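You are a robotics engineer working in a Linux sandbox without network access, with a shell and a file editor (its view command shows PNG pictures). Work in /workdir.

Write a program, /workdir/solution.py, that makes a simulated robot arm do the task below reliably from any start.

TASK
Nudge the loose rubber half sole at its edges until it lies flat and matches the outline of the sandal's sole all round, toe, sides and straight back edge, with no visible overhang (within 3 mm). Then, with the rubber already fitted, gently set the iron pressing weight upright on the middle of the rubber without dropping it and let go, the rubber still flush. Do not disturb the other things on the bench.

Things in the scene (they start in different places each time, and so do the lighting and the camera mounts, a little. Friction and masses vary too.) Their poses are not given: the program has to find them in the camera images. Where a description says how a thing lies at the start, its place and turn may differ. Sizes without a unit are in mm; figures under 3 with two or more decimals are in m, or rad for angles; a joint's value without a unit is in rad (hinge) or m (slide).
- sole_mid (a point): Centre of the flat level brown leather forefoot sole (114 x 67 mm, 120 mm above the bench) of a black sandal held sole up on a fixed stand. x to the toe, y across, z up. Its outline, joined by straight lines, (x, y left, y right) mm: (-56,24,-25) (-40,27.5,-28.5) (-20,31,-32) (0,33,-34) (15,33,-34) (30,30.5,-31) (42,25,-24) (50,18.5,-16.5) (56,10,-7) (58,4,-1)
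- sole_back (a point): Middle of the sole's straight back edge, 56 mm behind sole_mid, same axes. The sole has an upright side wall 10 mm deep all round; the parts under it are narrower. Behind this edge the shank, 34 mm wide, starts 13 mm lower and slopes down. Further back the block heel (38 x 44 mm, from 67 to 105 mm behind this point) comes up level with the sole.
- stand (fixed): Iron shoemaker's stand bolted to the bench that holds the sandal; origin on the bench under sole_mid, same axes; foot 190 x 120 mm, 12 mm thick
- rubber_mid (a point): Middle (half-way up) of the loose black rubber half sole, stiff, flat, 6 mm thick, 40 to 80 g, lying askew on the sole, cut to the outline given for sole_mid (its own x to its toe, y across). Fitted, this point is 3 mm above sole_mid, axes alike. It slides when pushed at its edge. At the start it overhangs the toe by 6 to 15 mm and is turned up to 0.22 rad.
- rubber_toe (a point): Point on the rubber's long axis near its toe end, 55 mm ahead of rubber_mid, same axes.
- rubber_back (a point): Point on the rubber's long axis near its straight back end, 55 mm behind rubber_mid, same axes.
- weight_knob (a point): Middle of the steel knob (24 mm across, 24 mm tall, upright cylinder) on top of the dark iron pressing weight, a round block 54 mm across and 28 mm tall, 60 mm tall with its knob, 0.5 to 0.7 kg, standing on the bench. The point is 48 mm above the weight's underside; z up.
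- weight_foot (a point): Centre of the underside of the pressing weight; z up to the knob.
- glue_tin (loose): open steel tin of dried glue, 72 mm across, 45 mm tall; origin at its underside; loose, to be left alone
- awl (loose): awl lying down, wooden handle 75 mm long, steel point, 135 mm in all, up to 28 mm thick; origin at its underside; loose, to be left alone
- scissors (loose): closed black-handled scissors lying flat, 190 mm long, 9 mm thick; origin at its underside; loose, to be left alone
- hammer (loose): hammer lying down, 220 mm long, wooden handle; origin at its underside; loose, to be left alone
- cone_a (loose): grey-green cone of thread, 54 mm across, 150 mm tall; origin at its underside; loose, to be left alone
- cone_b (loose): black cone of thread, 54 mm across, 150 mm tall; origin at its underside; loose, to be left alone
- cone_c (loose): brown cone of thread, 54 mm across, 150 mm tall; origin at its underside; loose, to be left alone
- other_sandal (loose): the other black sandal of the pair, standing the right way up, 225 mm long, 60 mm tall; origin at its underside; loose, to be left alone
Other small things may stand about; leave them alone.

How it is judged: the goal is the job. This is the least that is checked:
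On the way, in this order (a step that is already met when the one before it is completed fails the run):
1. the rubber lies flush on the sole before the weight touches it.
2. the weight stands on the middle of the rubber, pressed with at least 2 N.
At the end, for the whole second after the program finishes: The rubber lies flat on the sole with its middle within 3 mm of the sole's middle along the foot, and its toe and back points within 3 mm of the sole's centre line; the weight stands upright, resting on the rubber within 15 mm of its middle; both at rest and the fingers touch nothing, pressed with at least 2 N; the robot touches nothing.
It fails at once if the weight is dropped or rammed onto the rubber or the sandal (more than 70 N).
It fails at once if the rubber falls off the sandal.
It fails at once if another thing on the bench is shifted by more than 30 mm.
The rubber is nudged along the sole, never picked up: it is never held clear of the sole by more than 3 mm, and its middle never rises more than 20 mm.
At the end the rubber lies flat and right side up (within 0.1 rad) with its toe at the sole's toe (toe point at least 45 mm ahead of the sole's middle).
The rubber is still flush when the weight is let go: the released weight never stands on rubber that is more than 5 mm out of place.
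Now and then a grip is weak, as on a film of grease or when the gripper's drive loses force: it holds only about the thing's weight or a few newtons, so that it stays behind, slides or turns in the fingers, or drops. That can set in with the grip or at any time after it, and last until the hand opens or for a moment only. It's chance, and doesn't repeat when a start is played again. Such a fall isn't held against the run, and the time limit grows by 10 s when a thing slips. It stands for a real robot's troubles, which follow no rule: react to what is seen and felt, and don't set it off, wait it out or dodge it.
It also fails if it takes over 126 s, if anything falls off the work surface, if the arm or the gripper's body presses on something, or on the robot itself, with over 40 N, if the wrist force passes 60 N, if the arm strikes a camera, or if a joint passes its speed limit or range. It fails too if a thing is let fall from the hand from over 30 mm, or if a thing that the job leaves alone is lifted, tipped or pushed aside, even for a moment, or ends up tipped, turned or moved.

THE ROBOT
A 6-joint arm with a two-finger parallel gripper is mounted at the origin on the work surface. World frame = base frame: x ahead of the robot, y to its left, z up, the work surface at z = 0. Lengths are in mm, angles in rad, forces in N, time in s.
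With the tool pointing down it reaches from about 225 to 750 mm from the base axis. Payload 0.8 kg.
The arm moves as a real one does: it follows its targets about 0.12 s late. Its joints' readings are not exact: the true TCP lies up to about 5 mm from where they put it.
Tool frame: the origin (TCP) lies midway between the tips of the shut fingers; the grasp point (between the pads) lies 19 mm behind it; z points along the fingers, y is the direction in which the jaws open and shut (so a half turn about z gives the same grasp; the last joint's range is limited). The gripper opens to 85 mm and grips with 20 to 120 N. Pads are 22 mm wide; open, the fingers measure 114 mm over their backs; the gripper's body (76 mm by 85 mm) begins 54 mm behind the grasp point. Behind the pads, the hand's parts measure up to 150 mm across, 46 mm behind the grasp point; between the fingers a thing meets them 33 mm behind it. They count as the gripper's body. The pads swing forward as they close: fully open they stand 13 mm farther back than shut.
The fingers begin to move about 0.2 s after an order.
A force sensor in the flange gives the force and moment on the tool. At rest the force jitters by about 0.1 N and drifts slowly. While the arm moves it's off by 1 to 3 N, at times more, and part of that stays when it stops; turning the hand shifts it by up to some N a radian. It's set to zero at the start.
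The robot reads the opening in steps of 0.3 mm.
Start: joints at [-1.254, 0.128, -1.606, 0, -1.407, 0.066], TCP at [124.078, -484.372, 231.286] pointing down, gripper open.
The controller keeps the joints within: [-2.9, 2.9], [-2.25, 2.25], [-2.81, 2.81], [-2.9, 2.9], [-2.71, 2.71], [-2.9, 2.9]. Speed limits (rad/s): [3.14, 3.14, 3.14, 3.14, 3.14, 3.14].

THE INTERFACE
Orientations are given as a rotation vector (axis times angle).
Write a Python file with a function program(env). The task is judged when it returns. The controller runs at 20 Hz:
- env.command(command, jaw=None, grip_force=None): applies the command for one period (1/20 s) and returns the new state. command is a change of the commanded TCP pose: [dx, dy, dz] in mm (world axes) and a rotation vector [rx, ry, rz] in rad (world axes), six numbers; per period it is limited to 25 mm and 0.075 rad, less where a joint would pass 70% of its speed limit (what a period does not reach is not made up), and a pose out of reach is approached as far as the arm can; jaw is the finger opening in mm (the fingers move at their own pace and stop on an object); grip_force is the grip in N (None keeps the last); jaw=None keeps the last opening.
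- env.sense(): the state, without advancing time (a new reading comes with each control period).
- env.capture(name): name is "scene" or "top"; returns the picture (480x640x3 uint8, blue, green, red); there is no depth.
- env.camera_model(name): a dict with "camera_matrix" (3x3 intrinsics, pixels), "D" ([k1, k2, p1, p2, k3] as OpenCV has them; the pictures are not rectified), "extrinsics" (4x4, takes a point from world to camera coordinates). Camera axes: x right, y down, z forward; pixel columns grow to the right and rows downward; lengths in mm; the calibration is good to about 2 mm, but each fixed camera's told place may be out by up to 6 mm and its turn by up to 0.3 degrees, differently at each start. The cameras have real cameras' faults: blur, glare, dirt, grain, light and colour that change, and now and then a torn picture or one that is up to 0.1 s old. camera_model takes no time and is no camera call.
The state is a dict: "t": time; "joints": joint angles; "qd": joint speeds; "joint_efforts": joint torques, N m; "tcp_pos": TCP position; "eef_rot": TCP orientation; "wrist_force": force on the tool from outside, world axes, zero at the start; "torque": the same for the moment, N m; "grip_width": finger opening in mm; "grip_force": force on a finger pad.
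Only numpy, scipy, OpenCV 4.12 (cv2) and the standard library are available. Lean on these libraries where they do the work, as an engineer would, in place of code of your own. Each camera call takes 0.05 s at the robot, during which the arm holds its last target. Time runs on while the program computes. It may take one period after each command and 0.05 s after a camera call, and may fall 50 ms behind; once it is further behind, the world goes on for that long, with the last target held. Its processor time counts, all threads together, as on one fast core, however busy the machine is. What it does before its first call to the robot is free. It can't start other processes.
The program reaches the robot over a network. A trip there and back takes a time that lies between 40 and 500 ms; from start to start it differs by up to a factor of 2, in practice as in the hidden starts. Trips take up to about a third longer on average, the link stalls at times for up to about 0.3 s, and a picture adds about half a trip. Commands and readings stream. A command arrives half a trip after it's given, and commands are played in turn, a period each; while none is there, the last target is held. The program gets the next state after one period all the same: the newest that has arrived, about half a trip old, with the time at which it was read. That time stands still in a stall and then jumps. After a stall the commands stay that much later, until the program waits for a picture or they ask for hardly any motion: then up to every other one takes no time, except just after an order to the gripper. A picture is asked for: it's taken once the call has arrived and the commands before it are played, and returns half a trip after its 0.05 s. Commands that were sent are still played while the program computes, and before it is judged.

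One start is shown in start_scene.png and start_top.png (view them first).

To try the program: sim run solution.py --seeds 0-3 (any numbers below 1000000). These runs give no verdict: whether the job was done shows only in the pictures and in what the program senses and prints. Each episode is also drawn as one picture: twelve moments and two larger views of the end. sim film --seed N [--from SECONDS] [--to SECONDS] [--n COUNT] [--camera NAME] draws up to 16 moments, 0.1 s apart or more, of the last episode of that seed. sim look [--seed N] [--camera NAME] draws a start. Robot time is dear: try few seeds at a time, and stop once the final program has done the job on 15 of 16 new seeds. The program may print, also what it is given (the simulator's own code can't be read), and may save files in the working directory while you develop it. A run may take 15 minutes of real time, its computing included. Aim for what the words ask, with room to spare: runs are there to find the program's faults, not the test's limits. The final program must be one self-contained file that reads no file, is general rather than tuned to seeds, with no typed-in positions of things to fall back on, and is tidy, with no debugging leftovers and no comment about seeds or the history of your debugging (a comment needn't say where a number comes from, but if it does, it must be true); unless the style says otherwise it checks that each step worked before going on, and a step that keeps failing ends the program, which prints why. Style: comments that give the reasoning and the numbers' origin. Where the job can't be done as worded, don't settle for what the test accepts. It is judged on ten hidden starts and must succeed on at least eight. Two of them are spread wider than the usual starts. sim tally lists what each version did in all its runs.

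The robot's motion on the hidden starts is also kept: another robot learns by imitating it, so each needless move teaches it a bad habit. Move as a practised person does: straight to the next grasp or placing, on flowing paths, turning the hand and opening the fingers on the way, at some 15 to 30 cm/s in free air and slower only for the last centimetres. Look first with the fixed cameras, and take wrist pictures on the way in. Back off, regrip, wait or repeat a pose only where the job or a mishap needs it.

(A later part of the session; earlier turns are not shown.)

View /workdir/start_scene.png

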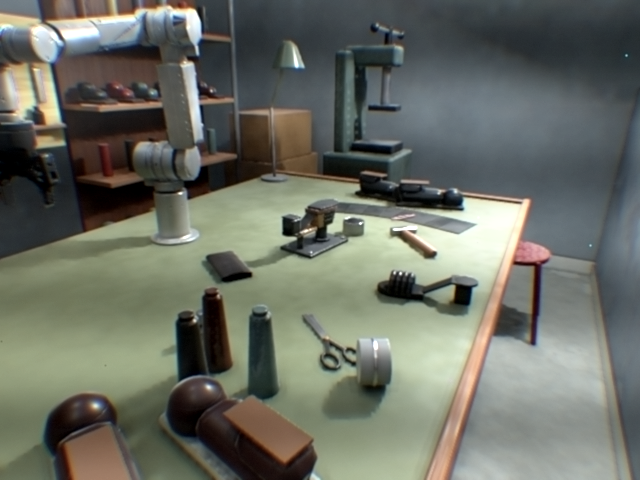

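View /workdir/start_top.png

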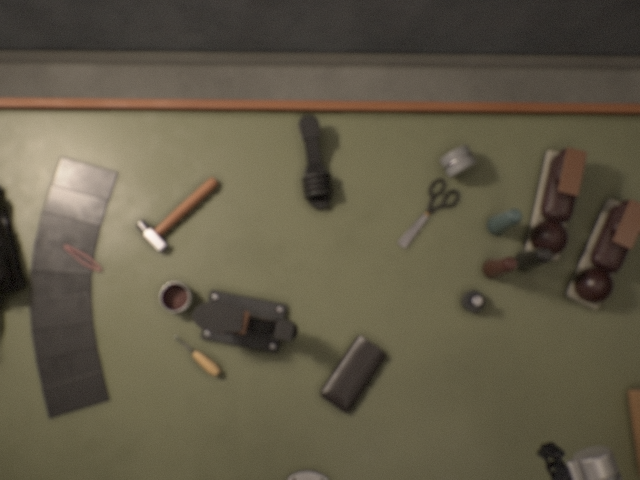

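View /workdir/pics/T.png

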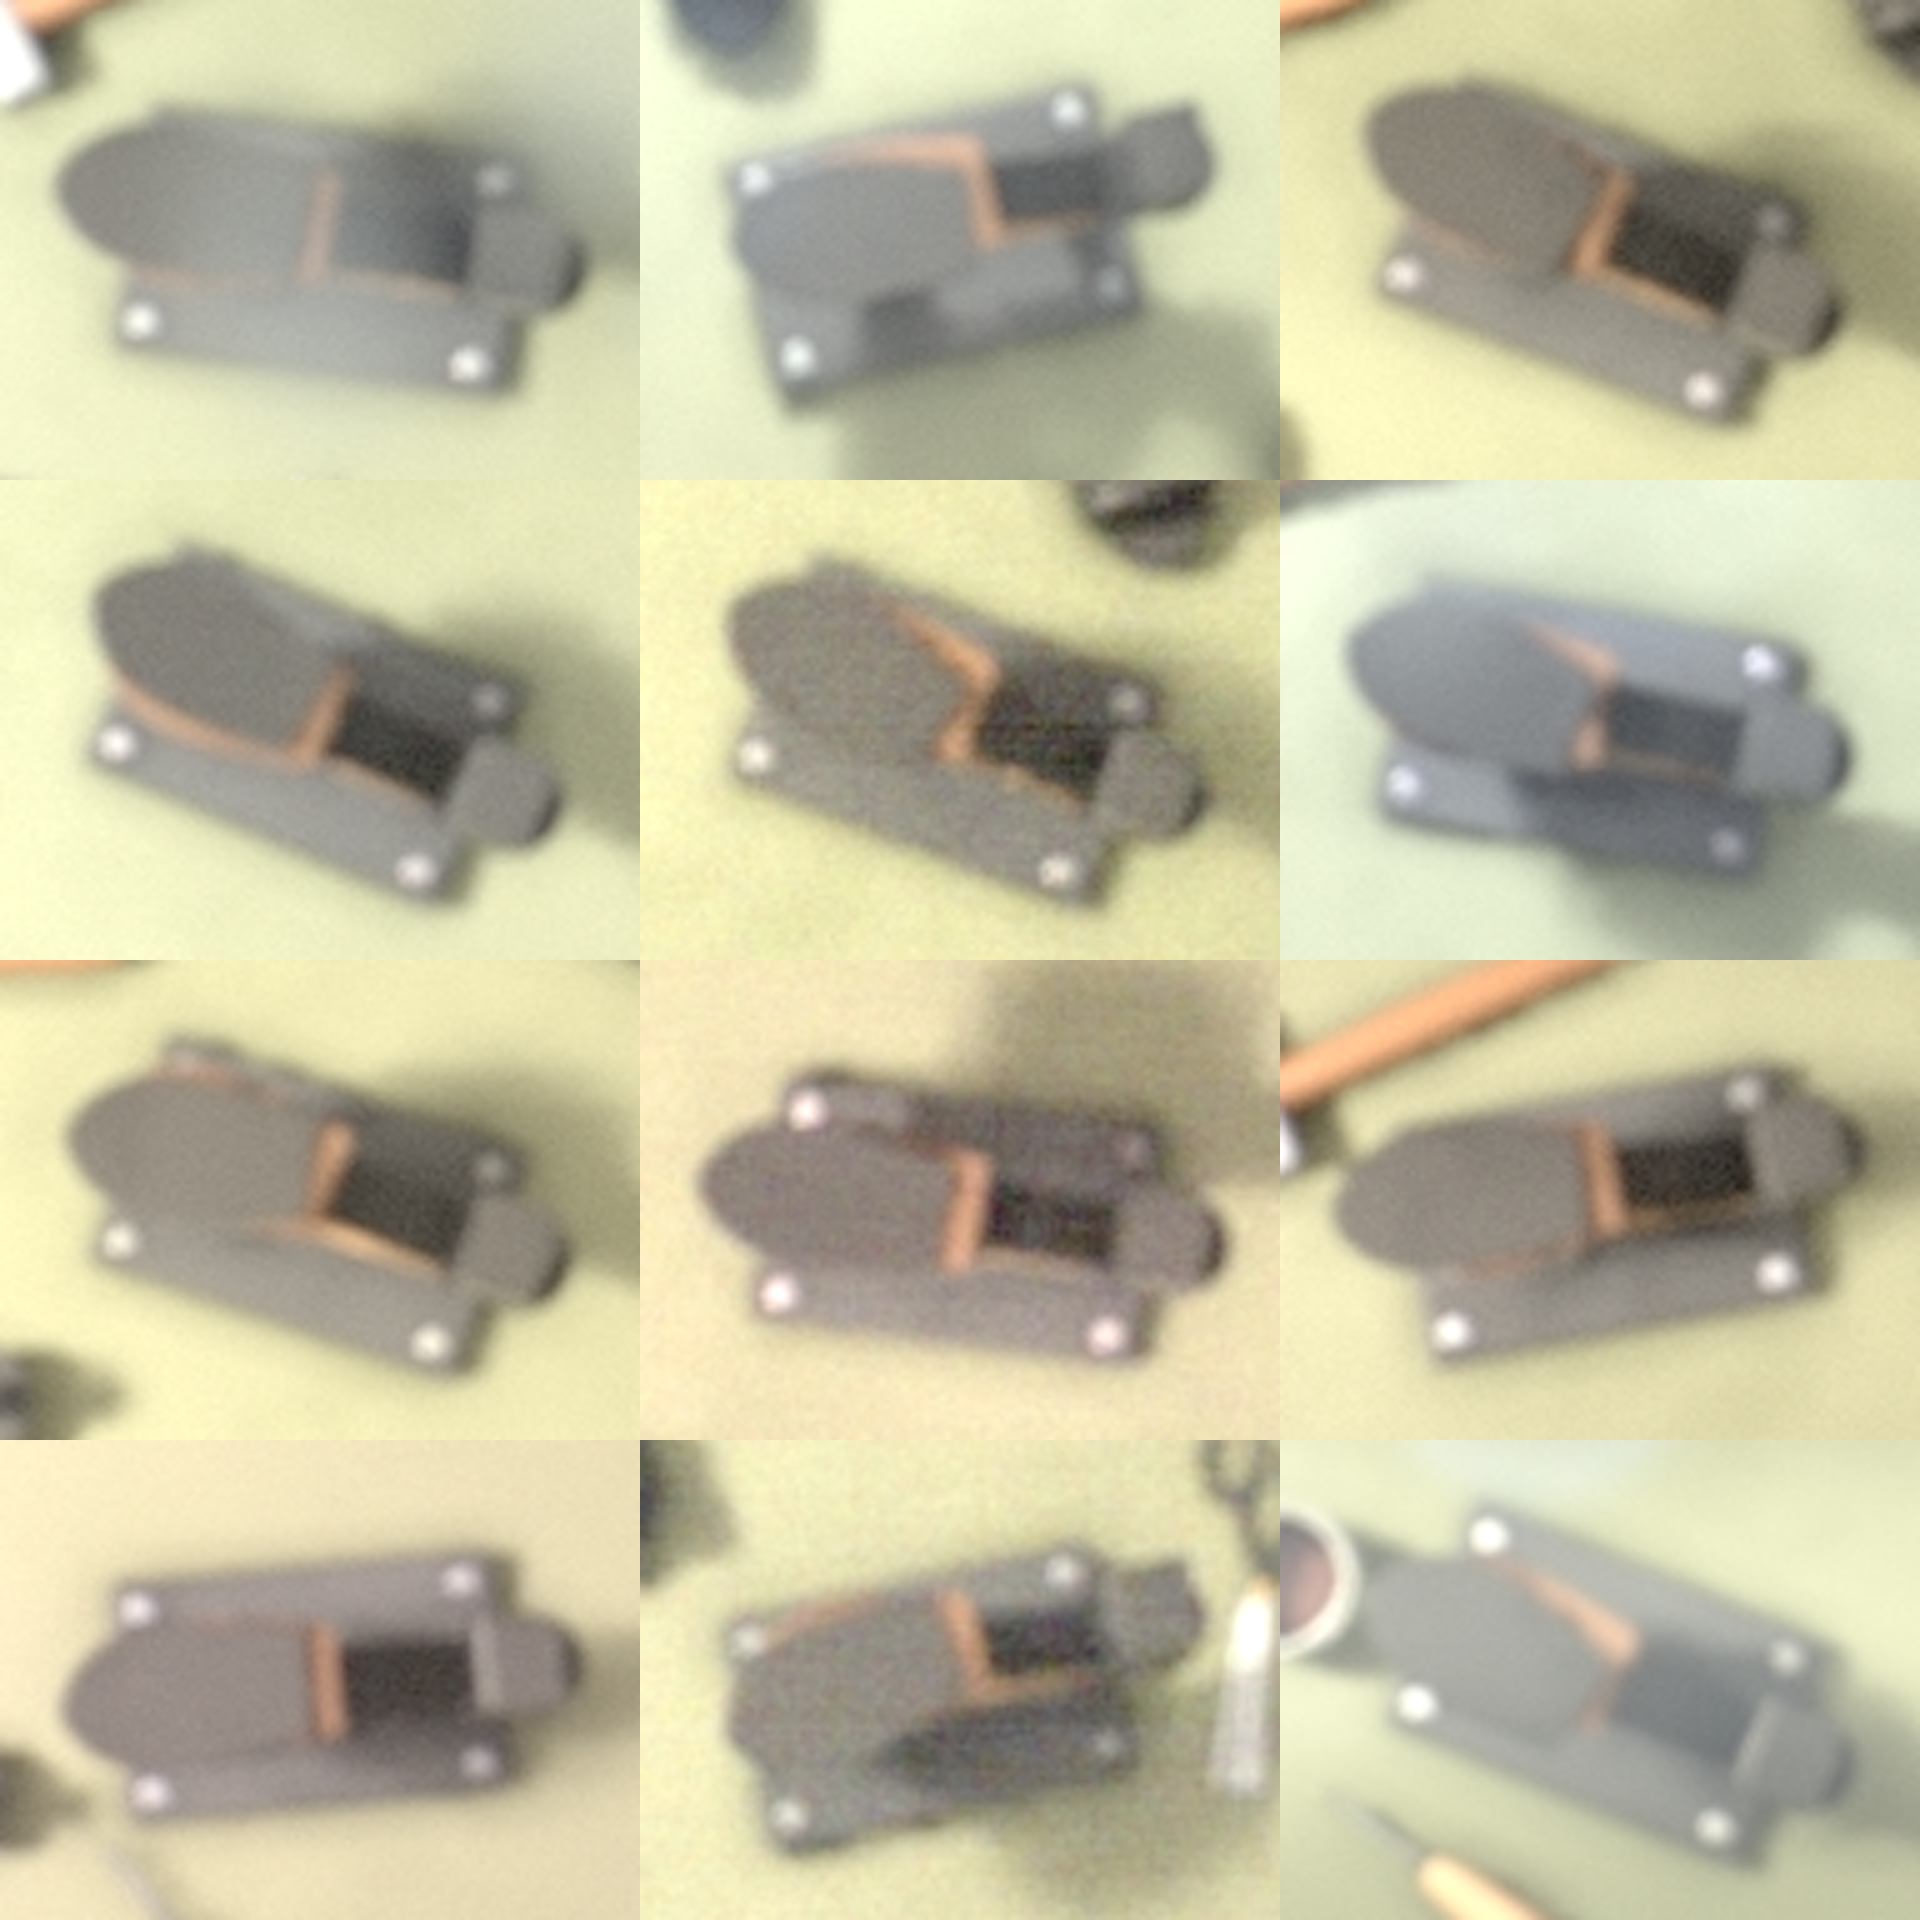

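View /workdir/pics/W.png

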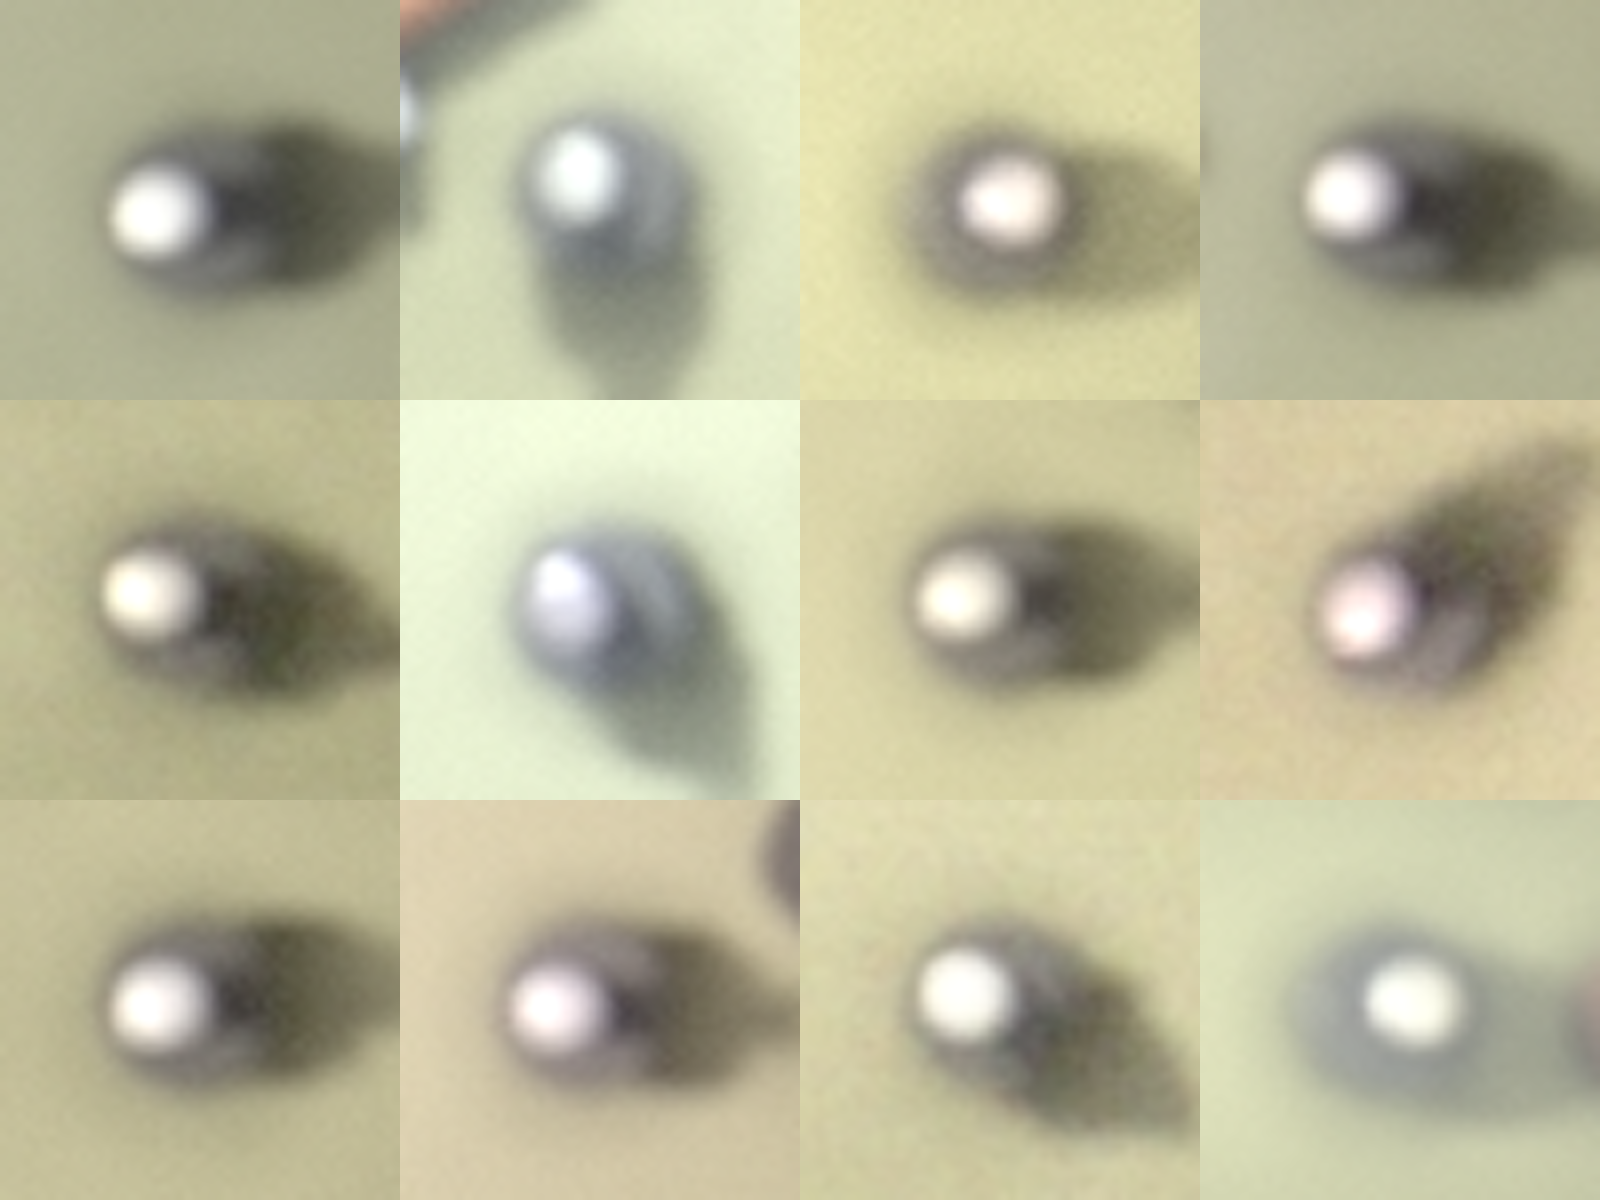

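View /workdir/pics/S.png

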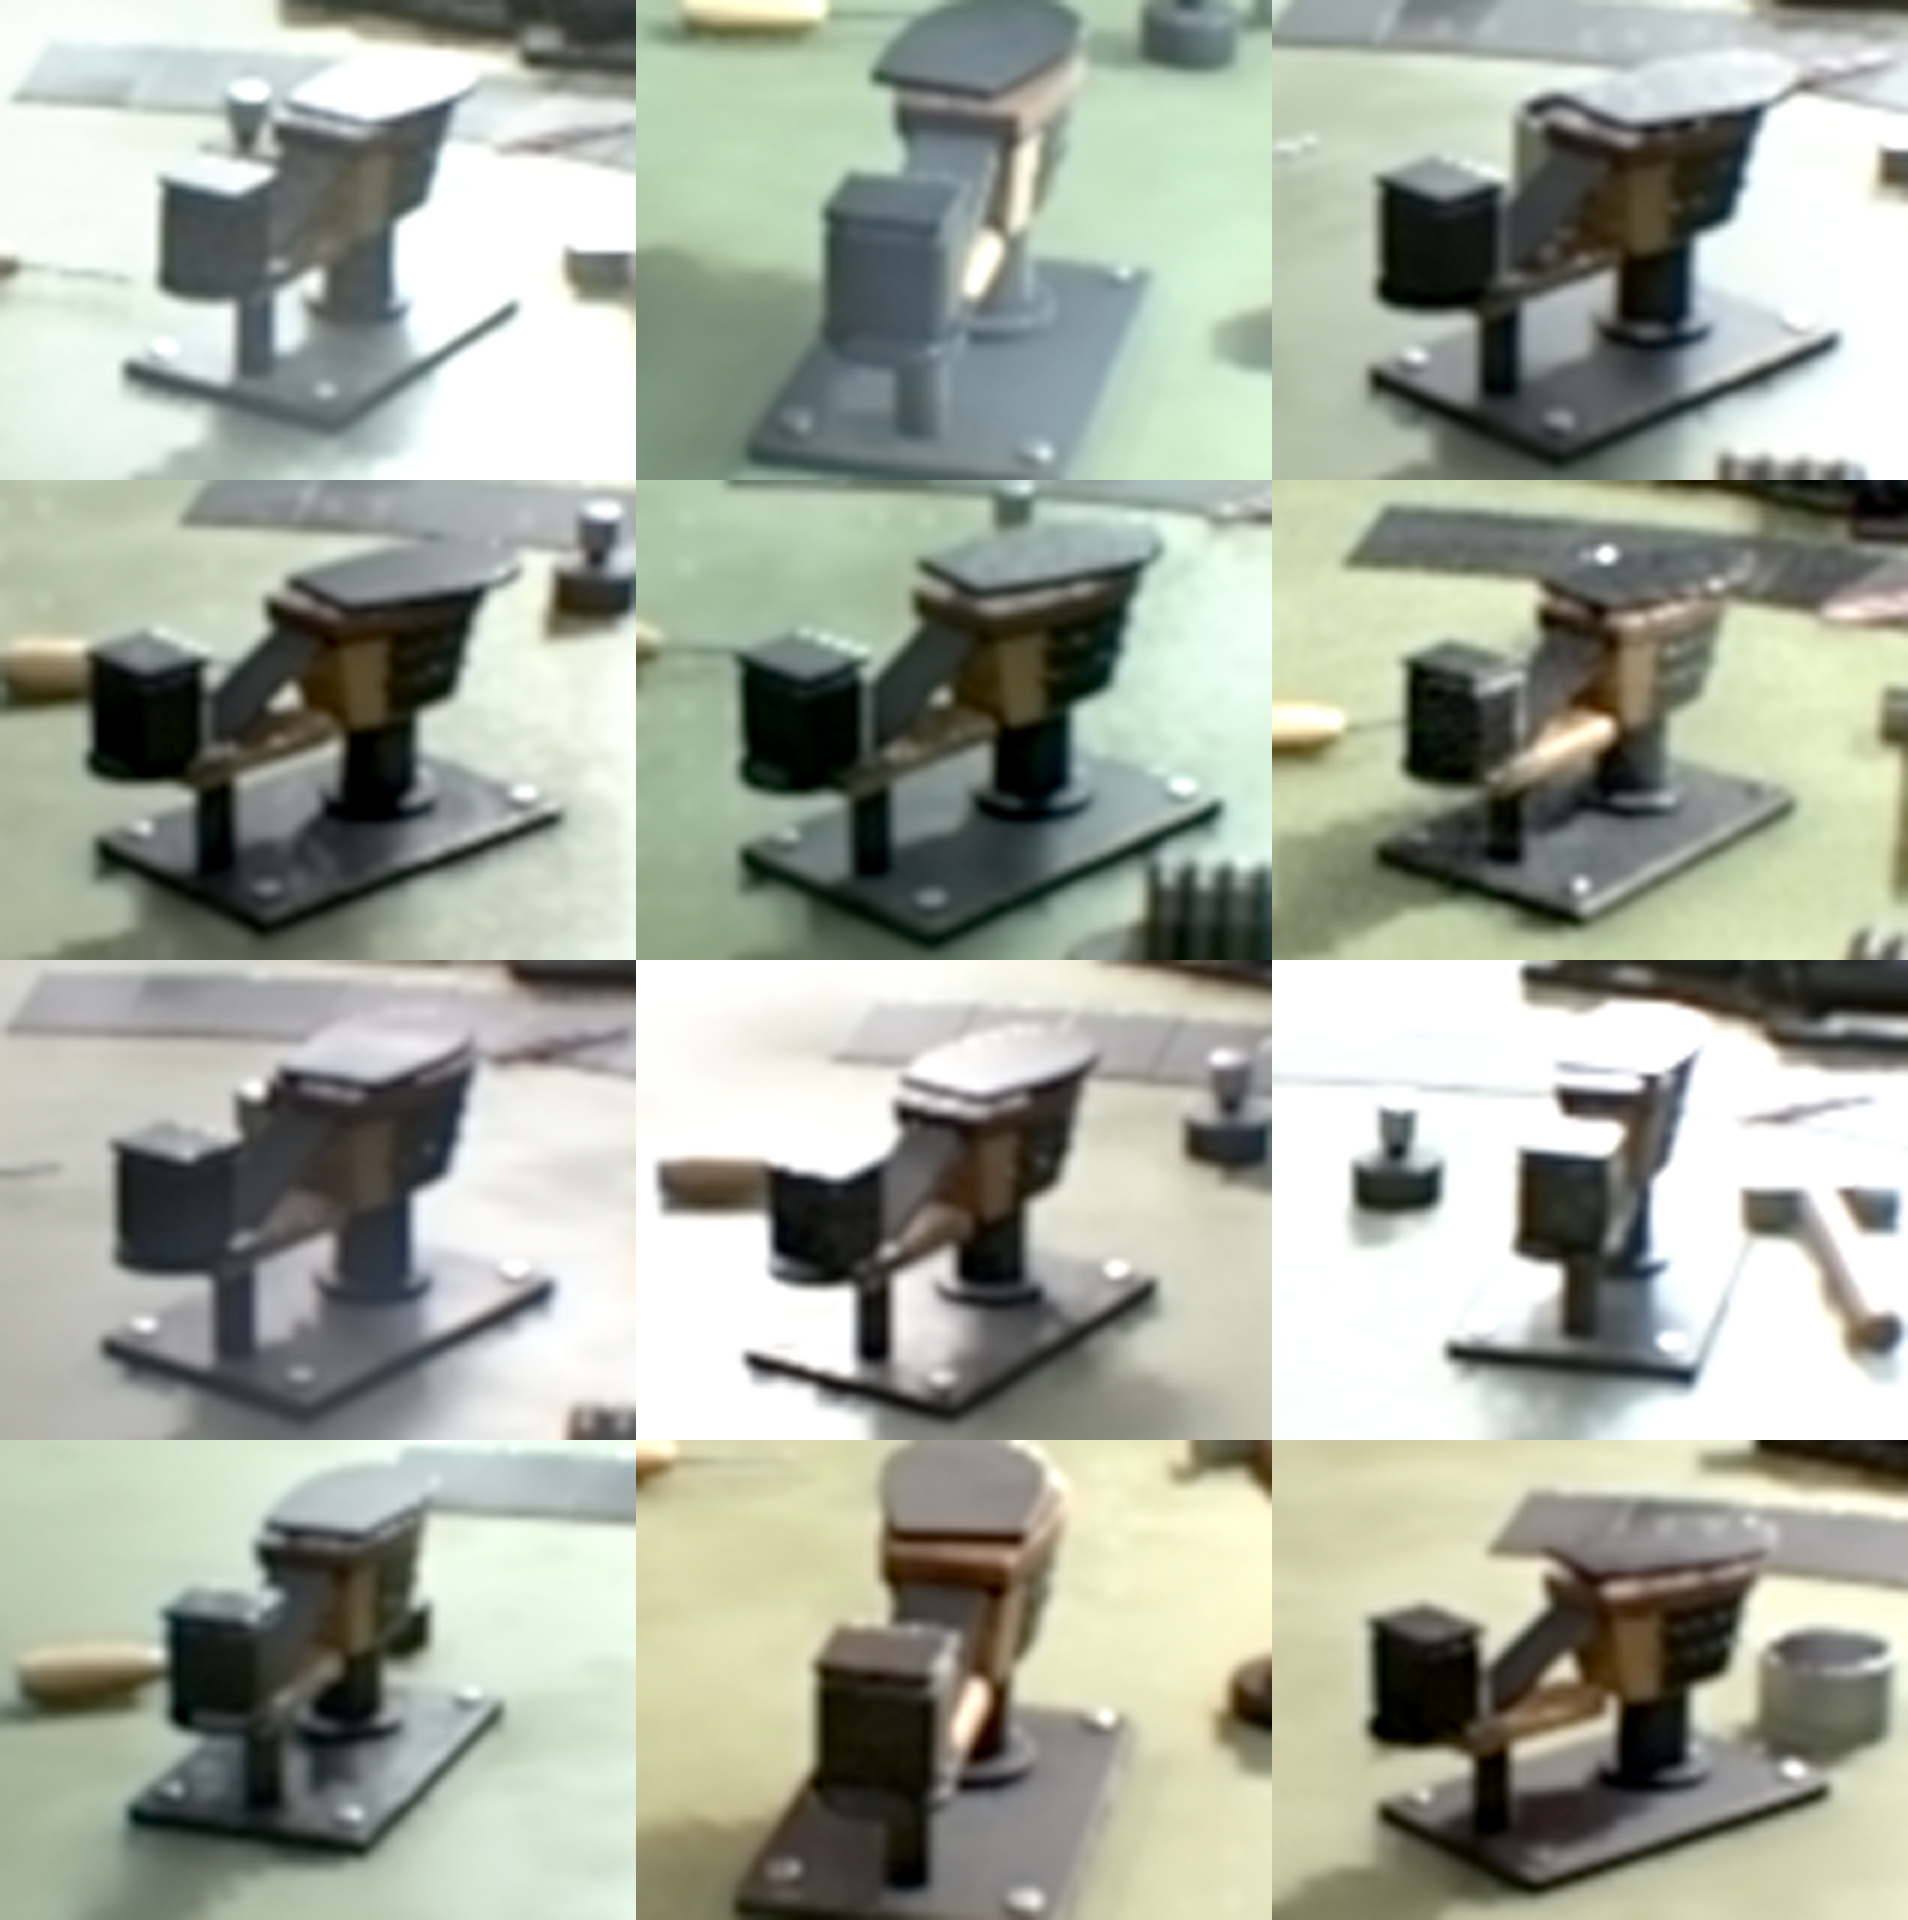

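```bash
cd /workdir; cat > geo.py <<'E'
import pickle,cv2,numpy as np
from scipy.optimize import least_squares
C=[(222,255),(357,238),(272,236),(293,258),(288,240),(250,258),(278,240),(257,283),(218,243),(267,303),(345,220),(257,292)]
# bolt clicks in the mosaic: front-far, rear-far, front-near, rear-near
B=[[None,(495,180),(142,320),(468,364)],[(757,178),(1067,108),(797,356),(1110,285)],[None,(1773,220),(1404,273),(1702,390)],
[None,(490,702),(117,743),(415,871)],[None,(1127,702),(757,755),(1057,872)],[None,(1758,661),(1406,783),(1727,845)],
[None,(492,1168),(120,1241),(431,1343)],[(805,1110),(1135,1146),(778,1294),(1107,1335)],[None,(1745,1093),(1452,1332),(1777,1273)],
[(137,1609),(461,1581),(151,1793),(480,1762)],[(748,1640),(1064,1572),(789,1814),(1108,1745)],[(1489,1535),(1786,1657),(1416,1702),(1714,1827)]]
def proj(m,P):
    E=m['extrinsics'];return cv2.projectPoints(np.asarray(P,float).reshape(-1,3),cv2.Rodrigues(E[:3,:3])[0],E[:3,3],m['camera_matrix'],m['D'])[0].reshape(-1,2)
def back(m,p,z):
    E=m['extrinsics'];n=cv2.undistortPoints(np.array(p,float).reshape(-1,1,2),m['camera_matrix'],m['D']).reshape(-1,2)
    d=np.c_[n,np.ones(len(n))]@E[:3,:3];c=-E[:3,:3].T@E[:3,3];return c+d*((z-c[2])/d[:,2:])
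if __name__=='__main__':
  A={14:[],120:[]};poses=[]
  for k in range(12):
    o=pickle.load(open(f'd/c{k}.pk','rb'));m=o['top_m'];im=np.mean(o['top'],0)
    idx=[i for i in range(4) if B[k][i]]
    p=np.array([B[k][i] for i in idx],float);p=(p-[640*(k%3),480*(k//3)]+.5)/5-.5+np.array(C[k])-[64,48]
    P=back(m,p,15)[:,:2];sg=np.array([[1,-1],[-1,-1],[1,1],[-1,1]])[idx]
    def f(q):
        c,s=np.cos(q[2]),np.sin(q[2]);return ((sg*q[3:5])@np.array([[c,s],[-s,c]])+q[:2]-P).ravel()
    r=least_squares(f,[*P.mean(0),1.57,80,45]);q=r.x;print(k,q.round(2),np.abs(r.fun).max().round(2));poses.append(q[:3])
    for z in A:
        u,v=np.meshgrid(np.arange(-150,130,.25),np.arange(80,-80,-.25));c,s=np.cos(q[2]),np.sin(q[2])
        px=proj(m,np.stack([q[0]+c*u-s*v,q[1]+s*u+c*v,u*0+z],-1)).reshape(*u.shape,2).astype(np.float32)
        a=cv2.remap(im.astype(np.float32),px[...,0],px[...,1],cv2.INTER_CUBIC);A[z].append(a/np.percentile(a,90))
  np.save('poses.npy',poses);out=[]
  for z in A:
    a=np.clip(np.mean(A[z],0)*230,0,255).astype(np.uint8)
    for x in range(-140,130,20):
        cv2.line(a,((x+150)*4,0),((x+150)*4,640),(255,0,0),1);cv2.putText(a,str(x),((x+150)*4,12),0,.4,(0,0,255))
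    for y in range(-60,80,20):cv2.line(a,(0,(80-y)*4),(1120,(80-y)*4),(255,0,0),1)
    out.append(a)
  cv2.imwrite('pics/G.png',np.vstack(out))
E
python3 geo.py
```

View /workdir/pics/G.png

```text
0 [578.03 196.29   1.43  79.78  45.25] 0.08
1 [ 622.59 -104.86    1.77   79.14   45.55] 0.18
2 [624.96 103.65   1.2   80.04  45.99] 0.39
3 [548.79  58.1    1.19  80.28  45.68] 0.35
4 [616.61  47.18   1.21  79.88  45.92] 0.46
5 [563.44 139.74   1.37  79.12  45.37] 1.09
6 [608.75  93.28   1.28  80.53  45.67] 0.35
7 [501.78 108.6    1.46  80.88  45.83] 1.05
8 [593.76 200.35   1.78  80.11  45.23] 0.12
9 [429.76  88.55   1.69  80.37  44.87] 0.72
10 [669.37 -83.19   1.76  80.97  45.05] 0.83
11 [484.59 135.69   1.17  79.96  45.04] 0.3
```

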